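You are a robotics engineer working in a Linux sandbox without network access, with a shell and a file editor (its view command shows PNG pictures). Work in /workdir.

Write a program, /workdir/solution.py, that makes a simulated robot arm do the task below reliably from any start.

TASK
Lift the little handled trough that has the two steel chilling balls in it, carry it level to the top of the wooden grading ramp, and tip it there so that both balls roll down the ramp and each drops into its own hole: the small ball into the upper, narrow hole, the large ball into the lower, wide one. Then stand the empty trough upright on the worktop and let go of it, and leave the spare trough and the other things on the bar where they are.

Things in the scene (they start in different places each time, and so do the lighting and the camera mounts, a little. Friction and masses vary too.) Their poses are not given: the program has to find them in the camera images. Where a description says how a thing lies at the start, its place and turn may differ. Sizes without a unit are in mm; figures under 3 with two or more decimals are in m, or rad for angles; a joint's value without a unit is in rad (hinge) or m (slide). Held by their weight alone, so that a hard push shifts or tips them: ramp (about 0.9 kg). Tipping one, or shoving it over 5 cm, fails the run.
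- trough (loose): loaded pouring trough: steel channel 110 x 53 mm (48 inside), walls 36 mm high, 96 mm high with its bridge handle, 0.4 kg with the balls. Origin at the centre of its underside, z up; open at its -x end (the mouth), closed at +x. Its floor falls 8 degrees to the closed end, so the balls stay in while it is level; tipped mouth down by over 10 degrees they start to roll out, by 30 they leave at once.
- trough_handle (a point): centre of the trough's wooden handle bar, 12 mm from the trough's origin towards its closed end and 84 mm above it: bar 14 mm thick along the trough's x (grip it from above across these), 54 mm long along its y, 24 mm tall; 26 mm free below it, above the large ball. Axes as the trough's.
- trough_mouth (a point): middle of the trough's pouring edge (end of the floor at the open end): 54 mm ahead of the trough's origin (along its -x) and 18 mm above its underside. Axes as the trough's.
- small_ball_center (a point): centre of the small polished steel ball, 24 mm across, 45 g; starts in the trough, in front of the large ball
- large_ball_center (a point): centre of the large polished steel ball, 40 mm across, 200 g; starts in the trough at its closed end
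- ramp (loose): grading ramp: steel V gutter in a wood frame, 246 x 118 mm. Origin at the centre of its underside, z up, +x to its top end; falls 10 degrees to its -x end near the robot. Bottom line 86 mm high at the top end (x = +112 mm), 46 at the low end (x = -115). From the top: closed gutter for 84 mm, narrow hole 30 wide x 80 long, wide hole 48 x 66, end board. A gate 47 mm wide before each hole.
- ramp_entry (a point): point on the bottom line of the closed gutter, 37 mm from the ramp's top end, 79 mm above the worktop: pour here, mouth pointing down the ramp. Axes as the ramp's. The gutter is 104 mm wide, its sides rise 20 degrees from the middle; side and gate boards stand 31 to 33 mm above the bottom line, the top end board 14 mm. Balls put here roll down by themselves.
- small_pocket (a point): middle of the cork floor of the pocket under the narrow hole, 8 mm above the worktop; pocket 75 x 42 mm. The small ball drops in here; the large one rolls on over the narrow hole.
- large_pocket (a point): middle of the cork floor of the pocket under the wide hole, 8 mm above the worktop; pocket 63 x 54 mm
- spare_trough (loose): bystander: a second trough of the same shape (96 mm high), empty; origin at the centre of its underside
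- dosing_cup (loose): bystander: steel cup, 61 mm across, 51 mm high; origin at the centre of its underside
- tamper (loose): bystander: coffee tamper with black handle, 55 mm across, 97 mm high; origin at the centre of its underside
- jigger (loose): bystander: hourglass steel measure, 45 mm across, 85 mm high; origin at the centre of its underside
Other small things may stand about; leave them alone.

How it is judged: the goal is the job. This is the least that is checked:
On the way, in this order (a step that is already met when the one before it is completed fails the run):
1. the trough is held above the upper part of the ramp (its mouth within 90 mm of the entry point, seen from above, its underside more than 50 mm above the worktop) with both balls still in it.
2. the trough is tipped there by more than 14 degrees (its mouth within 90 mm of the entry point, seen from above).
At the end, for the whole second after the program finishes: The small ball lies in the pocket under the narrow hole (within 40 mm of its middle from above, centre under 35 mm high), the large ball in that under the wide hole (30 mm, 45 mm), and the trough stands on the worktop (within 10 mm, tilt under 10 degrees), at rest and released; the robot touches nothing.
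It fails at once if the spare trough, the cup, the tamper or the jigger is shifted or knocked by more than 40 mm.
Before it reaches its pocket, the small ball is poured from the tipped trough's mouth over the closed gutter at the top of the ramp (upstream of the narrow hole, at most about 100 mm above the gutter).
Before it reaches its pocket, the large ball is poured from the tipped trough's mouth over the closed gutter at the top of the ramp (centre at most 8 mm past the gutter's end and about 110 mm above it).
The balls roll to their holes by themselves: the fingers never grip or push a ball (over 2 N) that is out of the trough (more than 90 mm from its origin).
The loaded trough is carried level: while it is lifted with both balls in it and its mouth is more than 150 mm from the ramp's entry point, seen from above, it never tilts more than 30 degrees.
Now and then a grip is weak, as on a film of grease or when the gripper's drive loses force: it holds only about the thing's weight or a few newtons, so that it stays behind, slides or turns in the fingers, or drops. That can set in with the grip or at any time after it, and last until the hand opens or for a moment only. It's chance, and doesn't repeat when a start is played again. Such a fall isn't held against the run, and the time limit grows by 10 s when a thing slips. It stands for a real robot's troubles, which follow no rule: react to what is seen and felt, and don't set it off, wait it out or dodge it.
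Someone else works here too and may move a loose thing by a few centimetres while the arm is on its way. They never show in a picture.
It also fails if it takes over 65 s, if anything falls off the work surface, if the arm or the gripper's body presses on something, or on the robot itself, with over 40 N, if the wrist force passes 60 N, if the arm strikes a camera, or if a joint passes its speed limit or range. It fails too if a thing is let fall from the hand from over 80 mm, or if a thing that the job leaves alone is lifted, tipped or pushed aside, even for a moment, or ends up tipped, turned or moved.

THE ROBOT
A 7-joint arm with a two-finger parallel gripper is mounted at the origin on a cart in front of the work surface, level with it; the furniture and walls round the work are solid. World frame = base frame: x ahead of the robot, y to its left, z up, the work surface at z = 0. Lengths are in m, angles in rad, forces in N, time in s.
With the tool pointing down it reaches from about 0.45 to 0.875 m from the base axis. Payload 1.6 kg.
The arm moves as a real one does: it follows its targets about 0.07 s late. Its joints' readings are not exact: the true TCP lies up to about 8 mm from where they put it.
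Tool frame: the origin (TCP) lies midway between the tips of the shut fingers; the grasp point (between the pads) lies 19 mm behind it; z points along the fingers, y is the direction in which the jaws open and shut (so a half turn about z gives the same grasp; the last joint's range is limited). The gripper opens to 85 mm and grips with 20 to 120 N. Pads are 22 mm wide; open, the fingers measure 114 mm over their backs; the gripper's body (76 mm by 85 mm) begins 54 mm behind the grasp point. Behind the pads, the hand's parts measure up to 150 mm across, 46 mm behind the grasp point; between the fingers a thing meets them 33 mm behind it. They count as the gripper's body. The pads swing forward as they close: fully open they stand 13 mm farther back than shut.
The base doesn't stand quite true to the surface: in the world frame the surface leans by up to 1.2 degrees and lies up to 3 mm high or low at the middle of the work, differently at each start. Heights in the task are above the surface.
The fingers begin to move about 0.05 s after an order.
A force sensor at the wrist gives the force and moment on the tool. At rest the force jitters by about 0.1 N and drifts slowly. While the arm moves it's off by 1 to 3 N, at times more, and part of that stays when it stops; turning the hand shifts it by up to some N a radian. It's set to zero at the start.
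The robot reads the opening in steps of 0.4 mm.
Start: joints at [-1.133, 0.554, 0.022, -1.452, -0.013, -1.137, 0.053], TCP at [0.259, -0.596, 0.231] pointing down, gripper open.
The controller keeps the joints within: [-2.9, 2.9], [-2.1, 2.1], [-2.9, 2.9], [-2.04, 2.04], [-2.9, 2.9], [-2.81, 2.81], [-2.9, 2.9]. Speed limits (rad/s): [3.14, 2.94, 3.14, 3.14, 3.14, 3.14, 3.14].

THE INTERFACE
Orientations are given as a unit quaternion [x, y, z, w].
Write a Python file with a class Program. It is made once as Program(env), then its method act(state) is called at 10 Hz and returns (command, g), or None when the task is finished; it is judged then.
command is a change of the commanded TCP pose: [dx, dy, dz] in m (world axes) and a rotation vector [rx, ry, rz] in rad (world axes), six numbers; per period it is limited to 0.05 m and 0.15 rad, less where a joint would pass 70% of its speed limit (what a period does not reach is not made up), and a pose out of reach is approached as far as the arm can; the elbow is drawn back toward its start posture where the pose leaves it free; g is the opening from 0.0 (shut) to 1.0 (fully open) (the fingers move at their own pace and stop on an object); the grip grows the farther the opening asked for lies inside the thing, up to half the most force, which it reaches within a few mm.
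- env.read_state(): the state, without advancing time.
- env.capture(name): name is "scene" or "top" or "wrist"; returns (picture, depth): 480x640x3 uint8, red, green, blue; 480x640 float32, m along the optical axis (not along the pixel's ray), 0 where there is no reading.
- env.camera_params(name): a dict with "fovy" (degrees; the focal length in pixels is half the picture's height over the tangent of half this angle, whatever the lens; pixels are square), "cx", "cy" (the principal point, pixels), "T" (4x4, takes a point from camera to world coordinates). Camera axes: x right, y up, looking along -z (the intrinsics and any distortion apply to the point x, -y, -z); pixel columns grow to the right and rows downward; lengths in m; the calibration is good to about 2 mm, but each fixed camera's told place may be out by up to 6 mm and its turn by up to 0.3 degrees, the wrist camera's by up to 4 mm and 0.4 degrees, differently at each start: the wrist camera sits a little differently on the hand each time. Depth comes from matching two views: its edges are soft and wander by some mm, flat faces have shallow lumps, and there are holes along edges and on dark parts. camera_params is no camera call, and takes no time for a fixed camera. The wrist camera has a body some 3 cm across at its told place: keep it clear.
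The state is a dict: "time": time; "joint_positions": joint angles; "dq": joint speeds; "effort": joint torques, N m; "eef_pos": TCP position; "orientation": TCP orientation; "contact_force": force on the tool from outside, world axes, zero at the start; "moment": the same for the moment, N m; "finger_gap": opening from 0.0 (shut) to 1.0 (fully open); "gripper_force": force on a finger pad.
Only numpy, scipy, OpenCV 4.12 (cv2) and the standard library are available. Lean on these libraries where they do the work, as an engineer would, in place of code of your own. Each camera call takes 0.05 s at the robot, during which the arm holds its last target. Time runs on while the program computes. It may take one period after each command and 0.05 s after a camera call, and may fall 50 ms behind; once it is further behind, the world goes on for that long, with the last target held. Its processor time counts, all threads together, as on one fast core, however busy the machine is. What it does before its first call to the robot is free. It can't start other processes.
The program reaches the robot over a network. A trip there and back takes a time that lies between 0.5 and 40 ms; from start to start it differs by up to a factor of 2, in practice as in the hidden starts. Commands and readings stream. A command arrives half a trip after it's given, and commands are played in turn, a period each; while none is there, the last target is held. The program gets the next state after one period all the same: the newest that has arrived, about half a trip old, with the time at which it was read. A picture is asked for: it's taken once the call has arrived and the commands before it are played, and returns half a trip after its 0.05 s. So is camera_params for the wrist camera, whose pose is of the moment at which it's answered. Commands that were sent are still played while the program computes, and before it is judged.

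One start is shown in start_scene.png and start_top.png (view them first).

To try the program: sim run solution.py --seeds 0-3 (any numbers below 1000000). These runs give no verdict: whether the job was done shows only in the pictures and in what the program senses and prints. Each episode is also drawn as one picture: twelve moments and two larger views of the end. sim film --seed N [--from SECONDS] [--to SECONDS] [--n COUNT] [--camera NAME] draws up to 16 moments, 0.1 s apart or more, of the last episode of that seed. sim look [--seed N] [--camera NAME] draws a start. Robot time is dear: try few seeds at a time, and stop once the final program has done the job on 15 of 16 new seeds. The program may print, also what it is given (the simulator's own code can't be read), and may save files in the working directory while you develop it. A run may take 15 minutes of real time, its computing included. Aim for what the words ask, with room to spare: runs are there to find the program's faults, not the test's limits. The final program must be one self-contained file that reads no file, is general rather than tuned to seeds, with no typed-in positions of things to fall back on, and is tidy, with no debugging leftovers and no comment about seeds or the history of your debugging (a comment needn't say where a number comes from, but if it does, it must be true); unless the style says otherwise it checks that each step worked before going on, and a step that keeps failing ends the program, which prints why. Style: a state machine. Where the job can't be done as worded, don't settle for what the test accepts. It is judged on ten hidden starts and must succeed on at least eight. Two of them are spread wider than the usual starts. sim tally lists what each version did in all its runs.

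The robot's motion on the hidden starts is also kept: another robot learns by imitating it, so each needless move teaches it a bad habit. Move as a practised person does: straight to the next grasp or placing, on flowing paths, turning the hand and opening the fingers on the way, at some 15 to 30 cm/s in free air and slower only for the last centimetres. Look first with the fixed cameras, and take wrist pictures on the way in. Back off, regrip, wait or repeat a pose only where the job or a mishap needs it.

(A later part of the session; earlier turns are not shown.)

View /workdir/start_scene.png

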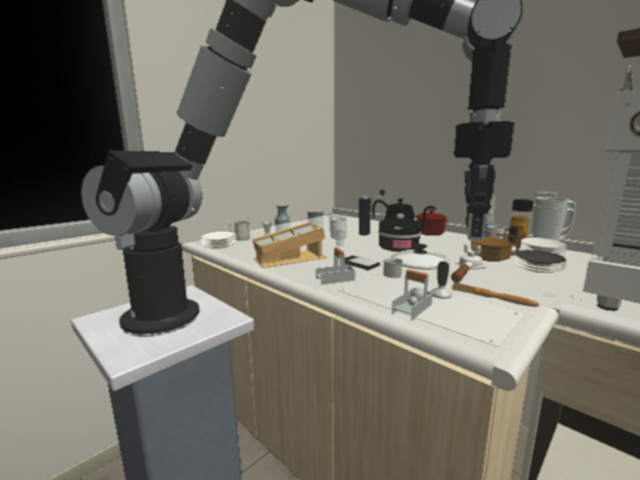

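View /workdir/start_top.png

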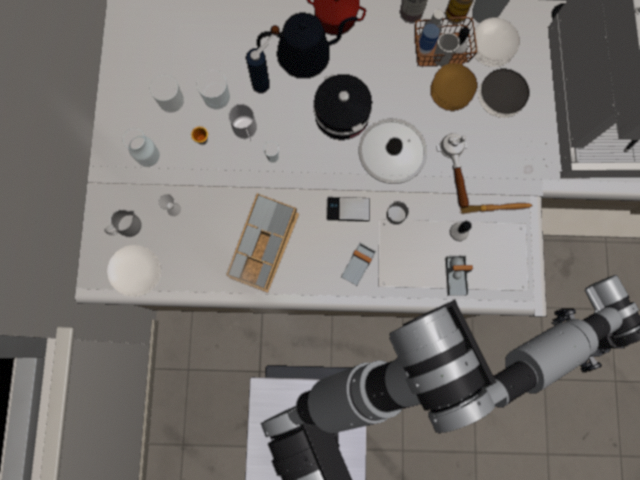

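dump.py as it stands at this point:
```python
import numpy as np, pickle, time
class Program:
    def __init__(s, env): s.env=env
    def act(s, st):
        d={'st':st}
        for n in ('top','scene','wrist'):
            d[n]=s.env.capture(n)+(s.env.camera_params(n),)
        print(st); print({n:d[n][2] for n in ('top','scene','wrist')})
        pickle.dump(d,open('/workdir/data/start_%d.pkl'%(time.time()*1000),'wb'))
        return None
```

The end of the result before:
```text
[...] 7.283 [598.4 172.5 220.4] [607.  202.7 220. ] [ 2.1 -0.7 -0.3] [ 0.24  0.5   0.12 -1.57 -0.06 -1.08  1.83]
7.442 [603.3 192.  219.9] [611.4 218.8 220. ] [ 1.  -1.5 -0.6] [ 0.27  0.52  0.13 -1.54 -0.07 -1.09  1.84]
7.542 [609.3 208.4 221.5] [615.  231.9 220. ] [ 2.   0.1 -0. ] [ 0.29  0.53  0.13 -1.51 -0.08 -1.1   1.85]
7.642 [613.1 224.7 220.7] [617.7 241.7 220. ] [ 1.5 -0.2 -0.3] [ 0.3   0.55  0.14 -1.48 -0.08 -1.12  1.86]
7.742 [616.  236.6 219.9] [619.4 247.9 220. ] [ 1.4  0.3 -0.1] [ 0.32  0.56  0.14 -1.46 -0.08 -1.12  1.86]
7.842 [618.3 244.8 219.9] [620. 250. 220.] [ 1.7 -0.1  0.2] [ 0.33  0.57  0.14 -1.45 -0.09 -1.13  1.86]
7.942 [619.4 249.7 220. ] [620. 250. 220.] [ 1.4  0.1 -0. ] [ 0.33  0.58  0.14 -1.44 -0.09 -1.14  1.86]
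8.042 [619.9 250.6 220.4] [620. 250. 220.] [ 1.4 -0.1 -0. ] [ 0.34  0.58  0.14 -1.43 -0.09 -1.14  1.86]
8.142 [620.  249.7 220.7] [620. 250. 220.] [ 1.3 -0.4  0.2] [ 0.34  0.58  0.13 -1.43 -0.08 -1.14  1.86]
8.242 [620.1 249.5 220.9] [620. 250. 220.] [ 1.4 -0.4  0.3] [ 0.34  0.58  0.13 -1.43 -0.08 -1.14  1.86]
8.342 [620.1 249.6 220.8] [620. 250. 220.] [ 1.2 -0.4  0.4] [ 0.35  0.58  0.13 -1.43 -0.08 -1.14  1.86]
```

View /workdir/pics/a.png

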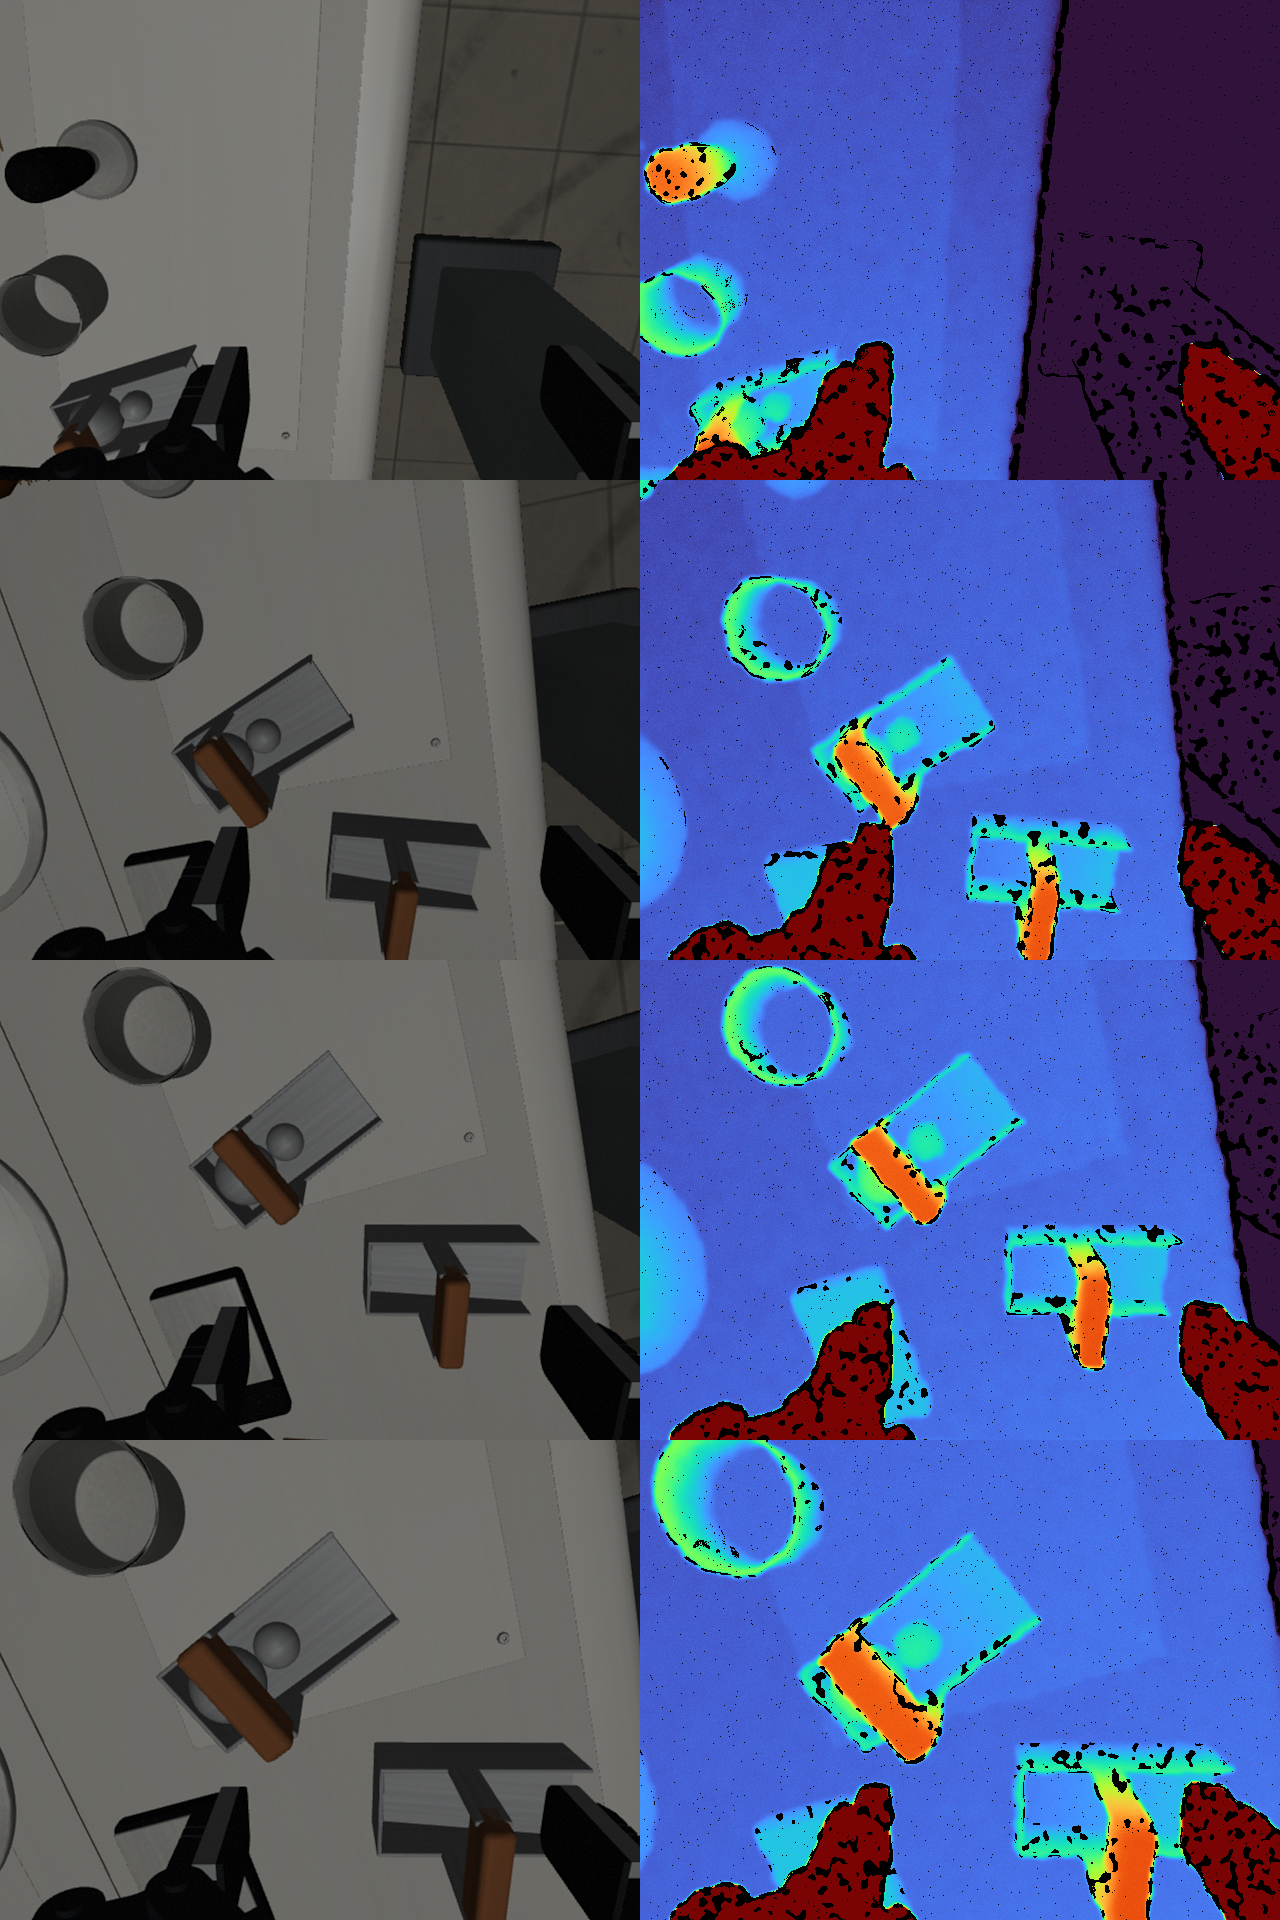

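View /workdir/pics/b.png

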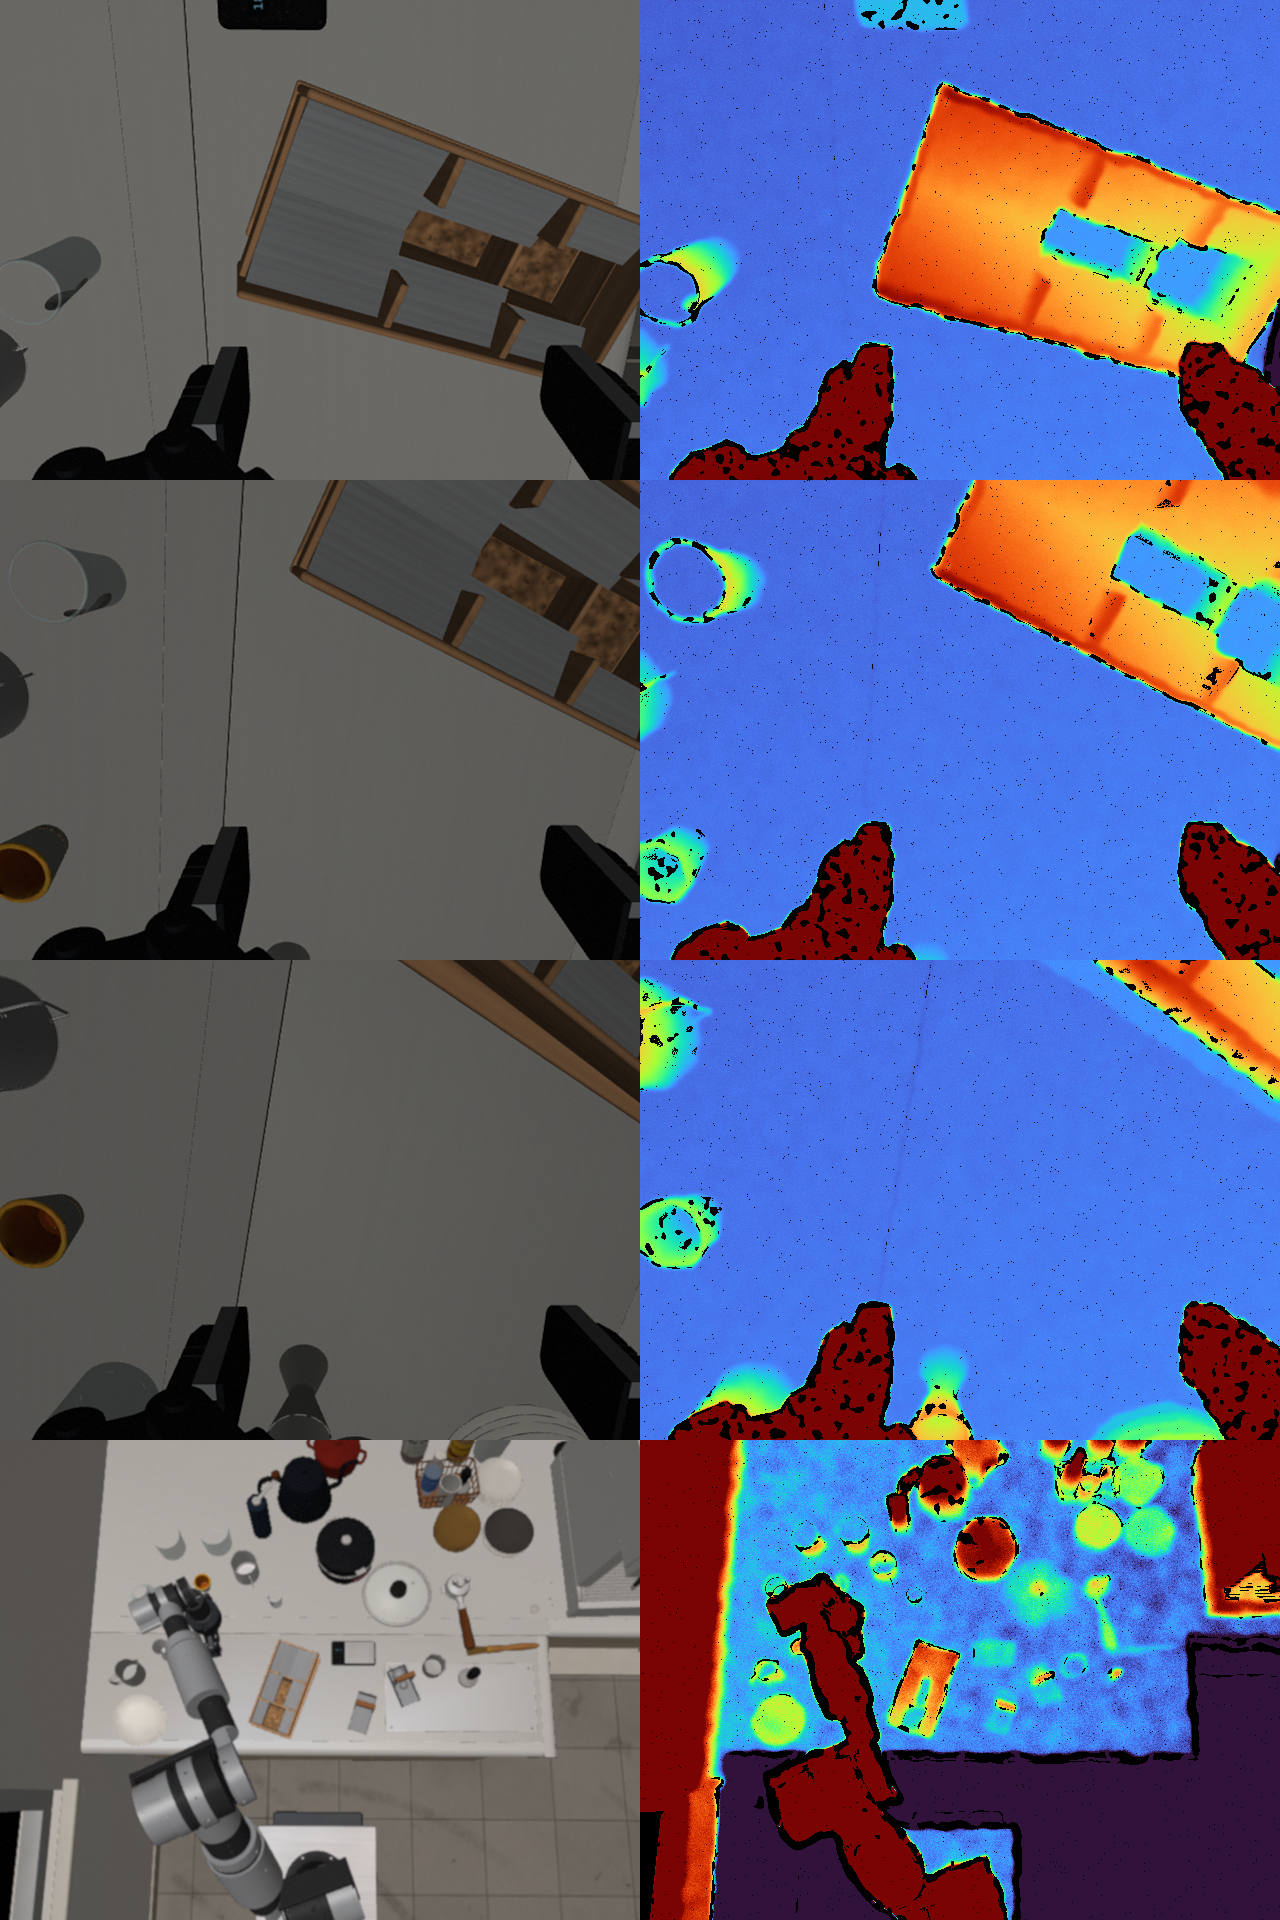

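```bash
cd /workdir; cat > geo.py <<'E'
import numpy as np, cv2, pickle, time
from scipy import ndimage, optimize
from scipy.spatial.transform import Rotation as Rot
log,pics=pickle.load(open('data/ex.pkl','rb'))
def cloud(pic,T=None):
    n,(rgb,dep),c,*_=pic
    T=c['T'] if T is None else T; fl=240/np.tan(np.radians(c['fovy']/2))
    v,u=np.mgrid[:480,:640]
    P=np.stack([(u-c['cx'])/fl*dep,-(v-c['cy'])/fl*dep,-dep],-1)@T[:3,:3].T+T[:3,3]
    return P,dep>0,rgb
def plane(P):
    Q=P[abs(P[:,2])<.02]
    for t in (.02,.006,.003,.002):
        A=np.c_[Q[:,:2],np.ones(len(Q))]; k=np.linalg.lstsq(A,Q[:,2],rcond=None)[0]
        Q=P[abs(P[:,2]-P[:,:2]@k[:2]-k[2])<t]
    return k
def views(L,C,lim,sc):
    out=[]
    for (a,b,c,sel) in [(0,1,2,np.ones(len(L),bool)),(0,2,1,abs(L[:,1])<4),(0,2,1,abs(abs(L[:,1])-lim[3])<2),(0,2,1,abs(abs(L[:,1])-lim[4])<2),(1,2,0,abs(L[:,0]-lim[5])<3)]:
        W=2*lim[0]; lo,hi=(-lim[1],lim[1]) if b==1 else (-5,lim[2])
        im=np.full(((hi-lo)*sc,W*sc,3),255,'u1')
        for x in range(-lim[0]//10*10,lim[0],10): cv2.line(im,((x+lim[0])*sc,0),((x+lim[0])*sc,9999),(200,200,200) if x%50 else (0,0,255))
        for y in range(lo//10*10,hi,10): cv2.line(im,(0,(hi-y)*sc),(9999,(hi-y)*sc),(200,200,200) if y%50 else (0,0,255))
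        l=L[sel];cc=C[sel]; o=np.argsort(l[:,c]); l=l[o];cc=cc[o]
        for p,k in zip(l,cc): cv2.circle(im,(int((p[a]+lim[0])*sc),int((hi-p[b])*sc)),1,tuple(int(min(255,x*1.5)) for x in k[::-1]),-1)
        out.append(im)
    return np.vstack(out)
if __name__=='__main__':
    for i,p in enumerate(pics):
        if p[0]!='wrist': continue
        P,ok,rgb=cloud(p); k=plane(P[ok]); h=P[...,2]-P[...,:2]@k[:2]-k[2]
        hsv=cv2.cvtColor(rgb,cv2.COLOR_RGB2HSV)
        m=(ok&(h>.088)&(h<.11)&(hsv[...,1]>100)&(hsv[...,2]>30)).astype('u1')
        n,l,s,_=cv2.connectedComponentsWithStats(cv2.morphologyEx(m,cv2.MORPH_CLOSE,np.ones((5,5))))
        print(i,k.round(4), [(np.round(np.hstack(cv2.minAreaRect((P[(l==j)&(m>0)][:,:2]*1e3).astype('f4'))),1).tolist(),np.median(h[(l==j)&(m>0)]).round(4)) for j in range(1,n) if s[j,4]>500])
        st=p[4]; Tt=np.eye(4); Tt[:3,:3]=Rot.from_quat(st['orientation']).as_matrix(); Tt[:3,3]=st['eef_pos']; X=np.linalg.inv(Tt)@p[2]['T']; print('   ',(X[:3,3]*1e3).round(1),np.degrees(Rot.from_matrix(X[:3,:3]).as_rotvec()).round(2))
    P,ok,rgb=cloud(pics[8]); k=plane(P[ok]); P[...,2]-=P[...,:2]@k[:2]+k[2]
    m=ok&(P[...,2]>.04)&(P[...,2]<.13); m[:,:230]=0
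    r=cv2.minAreaRect((P[m][:,:2]*1e3).astype('f4')); print(r)
E
python3 geo.py
```

```text
1 [0.0011 0.0191 0.0007] []
    [  77.   -19.7 -143.5] [117.8  117.77  18.12]
2 [-0.0073  0.0131  0.0025] [([553.4, -233.7, 30.5, 22.9, 62.6], np.float64(0.095))]
    [  77.   -19.7 -143.5] [117.8  117.77  18.12]
3 [-0.0093  0.0111  0.0029] [([545.9, -223.6, 15.1, 54.3, 22.3], np.float64(0.095)), ([467.5, -116.7, 53.6, 14.3, 73.2], np.float64(0.0956))]
    [  77.   -19.7 -143.5] [117.8  117.77  18.12]
4 [-0.0098  0.009   0.0038] [([541.1, -232.1, 14.1, 54.2, 21.9], np.float64(0.0951)), ([462.5, -124.1, 55.6, 14.9, 77.0], np.float64(0.0954))]
    [  77.   -19.7 -143.5] [117.8  117.77  18.12]
6 [-0.0119  0.0096 -0.0002] [([540.7, -232.3, 15.3, 53.1, 21.9], np.float64(0.095)), ([462.7, -123.7, 56.7, 15.7, 71.1], np.float64(0.0954))]
    [  77.1  -19.7 -143.5] [117.8  117.77  18.12]
7 [-0.0089  0.0056  0.0032] [([541.0, -231.9, 16.0, 54.4, 21.7], np.float64(0.095)), ([460.7, -129.4, 47.0, 16.4, 75.3], np.float64(0.0957))]
    [  77.   -19.7 -143.5] [117.8  117.77  18.12]
8 [-0.0077  0.0105  0.0022] [([579.0, 122.6, 106.5, 205.4, 39.7], np.float64(0.0991)), ([521.0, 57.4, 34.8, 176.0, 71.5], np.float64(0.0985))]
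    [  77.   -19.7 -143.5] [117.8  117.77  18.12]
9 [-0.0074  0.0093  0.0021] [([634.0, 90.2, 51.5, 5.7, 71.5], np.float64(0.0993)), ([529.9, 59.4, 17.0, 11.0, 68.0], np.float64(0.0964)), ([546.3, 129.9, 33.9, 159.9, 71.6], np.float64(0.0984))]
    [  77.   -19.7 -143.5] [117.8  117.77  18.11]
10 [-0.0074  0.0082  0.0026] [([535.0, 131.4, 21.1, 103.0, 71.5], np.float64(0.0983))]
    [  77.1  -19.7 -143.5] [117.8  117.77  18.12]
((507.6895751953125, 149.2748565673828), (253.24574279785156, 289.9454040527344), 83.04129028320312)
```

```bash
cd /workdir; cat > geo2.py <<'E'
from geo import *
def M(st):
    T=np.eye(4); T[:3,:3]=Rot.from_quat(st['orientation']).as_matrix(); T[:3,3]=st['eef_pos']; return T
X=np.linalg.inv(M(pics[4][4]))@pics[4][2]['T']
def lev(i):
    P,ok,rgb=cloud(pics[i],M(pics[i][3])@X); k=plane(P[ok]); 
    n=np.r_[-k[:2],1]; n/=np.linalg.norm(n); R=Rot.align_vectors([[0,0,1]],[n])[0]
    P=R.apply(P.reshape(-1,3)-[0,0,k[2]]).reshape(480,640,3); return P,ok,rgb
P,ok,rgb=lev(8)
m=ok&(P[...,2]>.05)&(P[...,2]<.13); m[:,:230]=0; m=cv2.erode(m.astype('u1'),np.ones((3,3)))
n,l,s,_=cv2.connectedComponentsWithStats(m); m=l==1+np.argmax(s[1:,4])
r=cv2.minAreaRect((P[m][:,:2]*1e3).astype('f4')); print(r)
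yaw=r[2]-90
L=Rot.from_euler('z',-yaw,degrees=True).apply(P[ok]*1e3-[*r[0],0]); 
cv2.imwrite('pics/a.png',views(L[L[:,2]<130],rgb[ok][L[:,2]<130],(140,70,130,35,54,70),4))
Ls=[];Cs=[]
for i in (7,):
    P,ok,rgb=lev(i)
    hsv=cv2.cvtColor(rgb,cv2.COLOR_RGB2HSV); h=P[...,2]
    m=(ok&(h>.088)&(h<.11)&(hsv[...,1]>100)&(hsv[...,2]>30)); m[:,320:]=0
    r=cv2.minAreaRect((P[m][:,:2]*1e3).astype('f4')); print(r)
    L=Rot.from_euler('z',-r[2],degrees=True).apply(P[ok]*1e3-[*r[0],0])+[12,0,0]
    cv2.imwrite('pics/b.png',views(L[L[:,2]<110],rgb[ok][L[:,2]<110],(70,40,100,15,25,12),4))
cv2.imwrite('pics/c.png',np.hstack([cv2.resize(np.clip(pics[7][1][0][80:480,140:640,::-1]*1.8,0,255).astype('u1'),None,fx=2,fy=2)]))
E
python3 geo2.py
```

View /workdir/pics/a.png

View /workdir/pics/b.png

```text
((507.6217041015625, 99.60841369628906), (129.11563110351562, 247.977294921875), 70.61225891113281)
((540.2033081054688, -231.41439819335938), (16.034339904785156, 54.43702697753906), 21.801767349243164)
```

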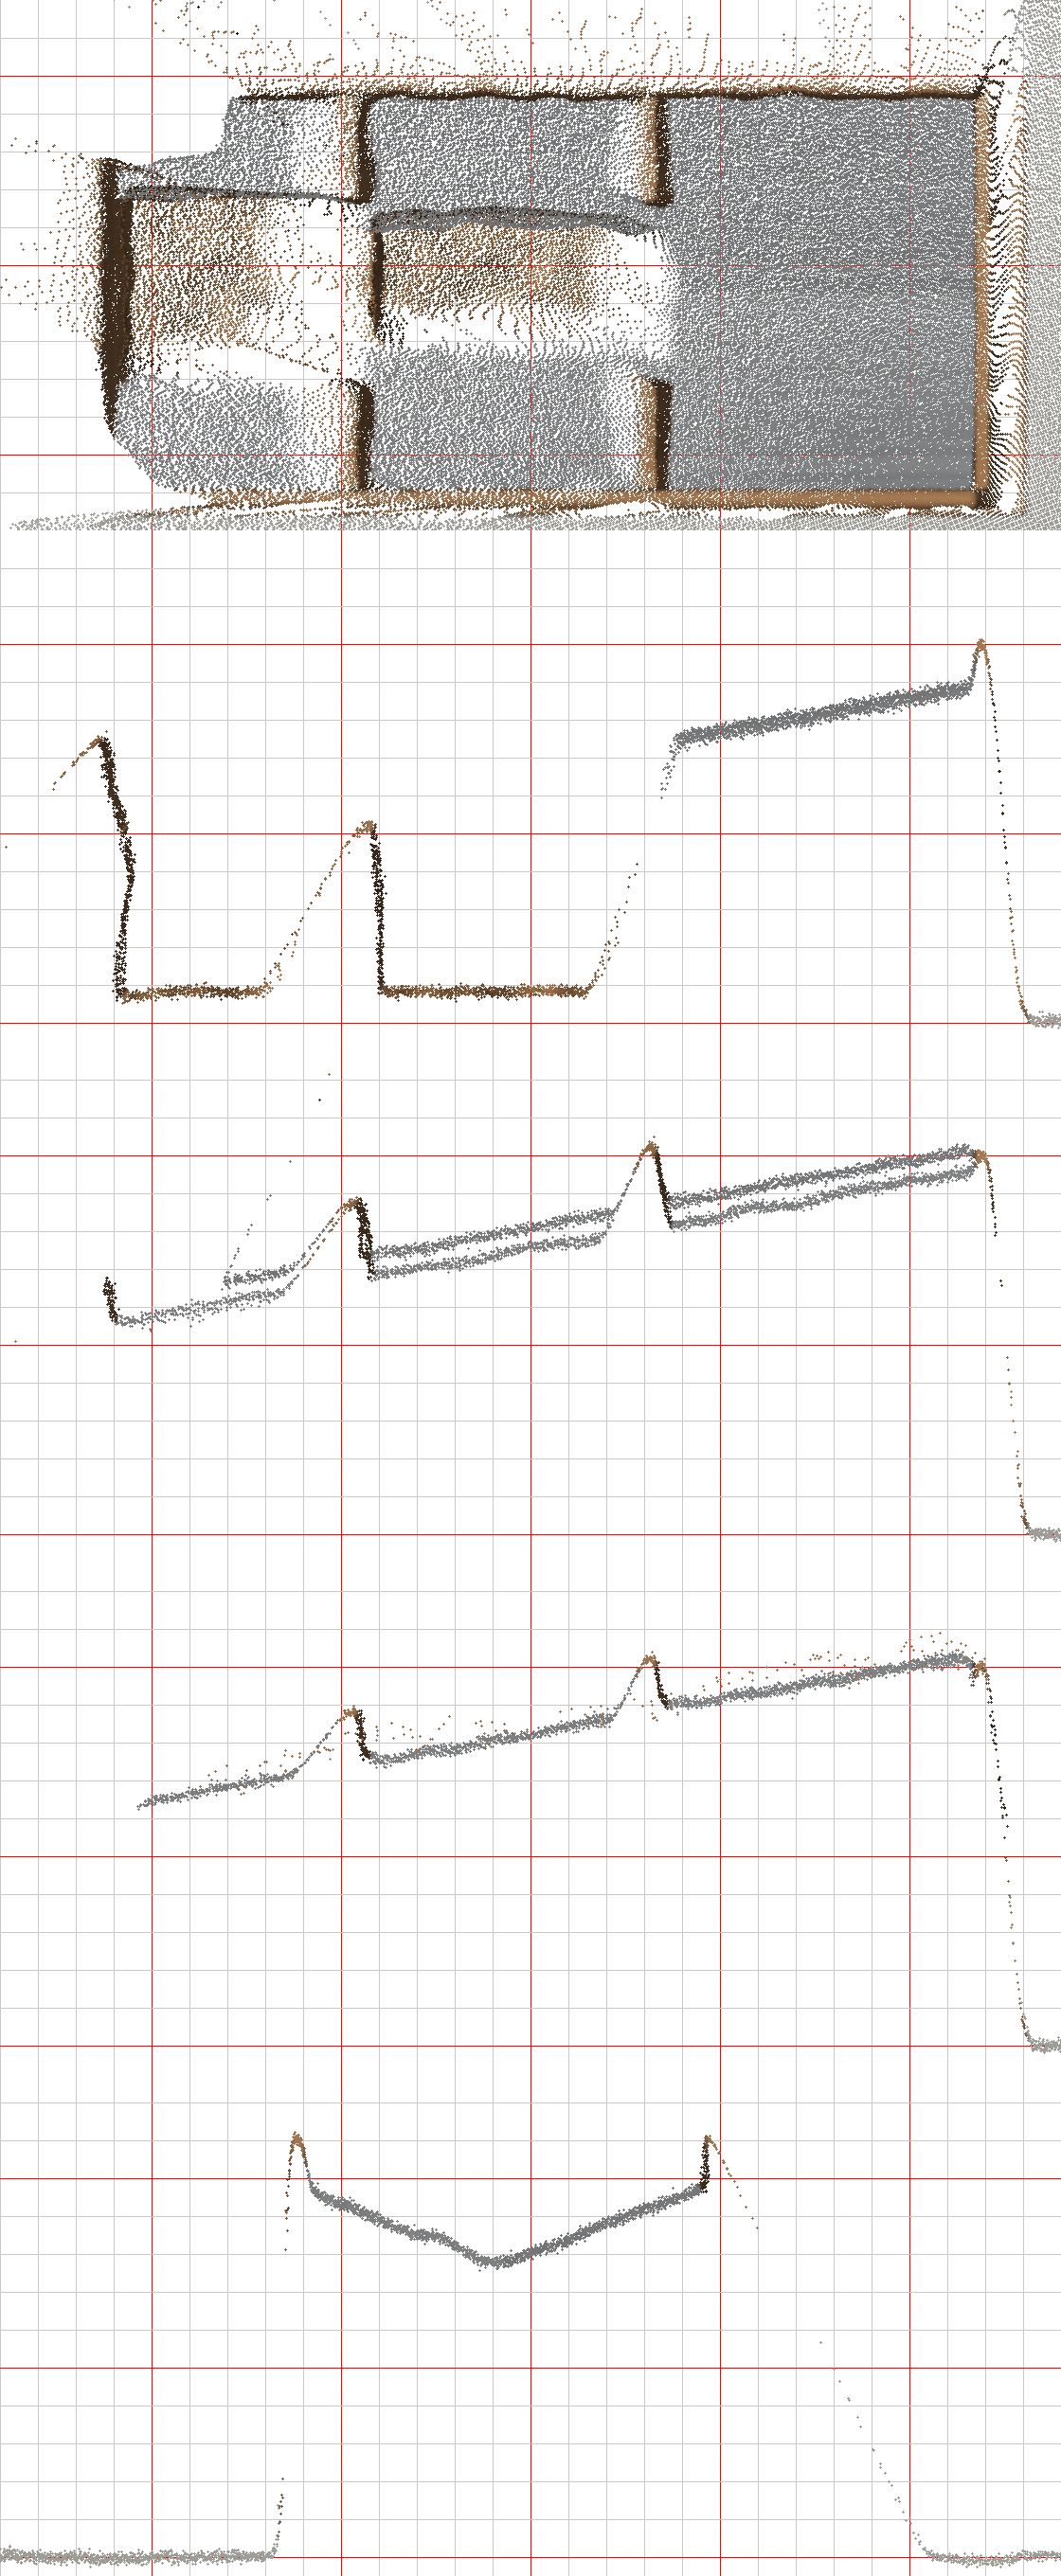

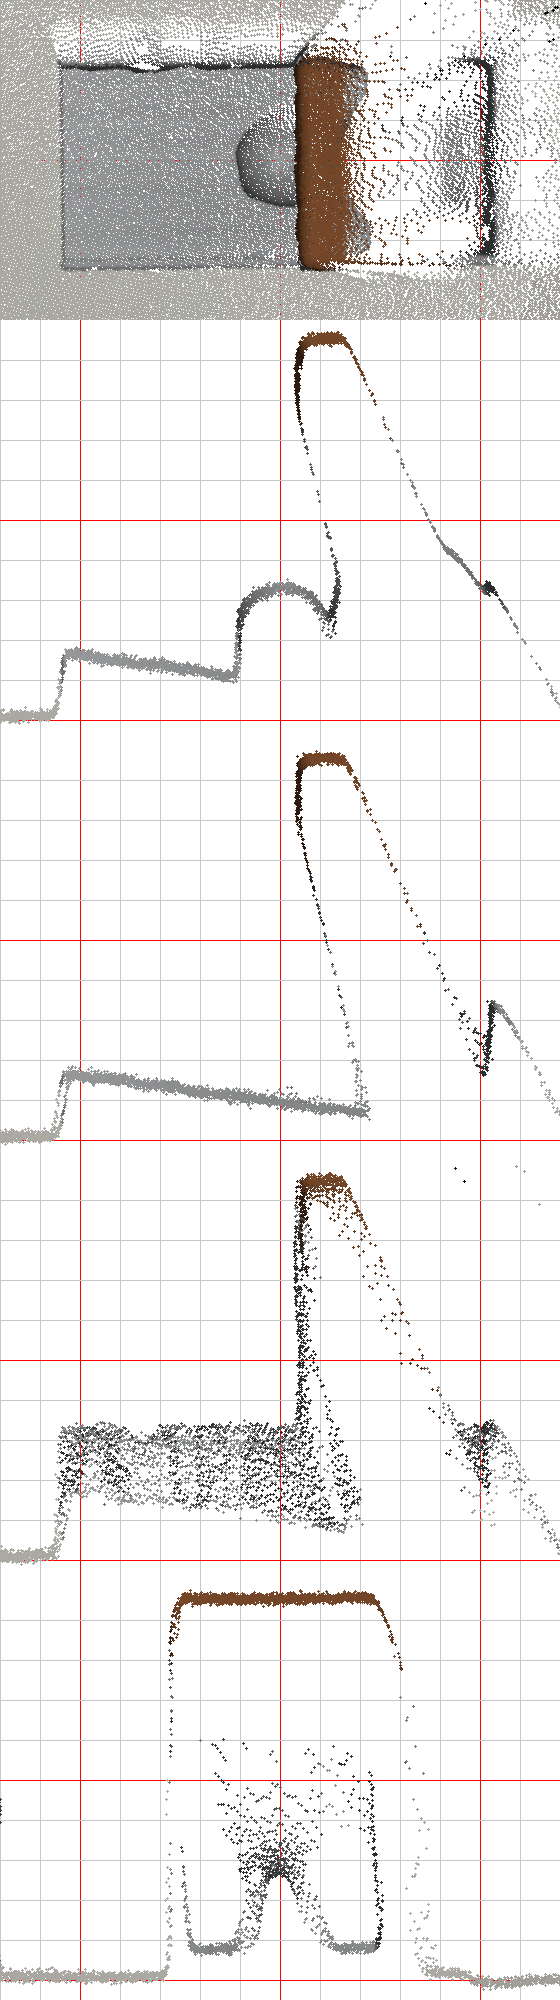

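```bash
cd /workdir; rm data/start_*; cat > dump.py <<'E'
import numpy as np, pickle, zlib
class Program:
    def __init__(s, env): s.env=env
    def act(s, st):
        d={'st':st}
        for n in ('top','wrist'):
            d[n]=s.env.capture(n)+(s.env.camera_params(n),)
        k='%08x'%zlib.crc32(d['top'][2]['T'].tobytes()); print(k)
        pickle.dump(d,open('/workdir/data/start_%s.pkl'%k,'wb'))
E
sim run dump.py --seeds 0-15 > o.txt; python3 - <<'E'
import re,os,pickle,cv2,numpy as np
t=open('o.txt').read(); ims=[]
for s,k in re.findall(r'seed (\d+): ran.*?printed:\s+(\w+)',t,re.S):
    os.rename(f'data/start_{k}.pkl',f'data/s{int(s):02d}.pkl')
for s in range(16): ims.append(cv2.resize(pickle.load(open(f'data/s{s:02d}.pkl','rb'))['top'][0][165:325,130:560,::-1],None,fx=1.5,fy=1.5))
cv2.imwrite('pics/a.png',np.vstack([np.hstack(ims[i:i+2]) for i in range(0,16,2)]))
E
```

View /workdir/pics/a.png

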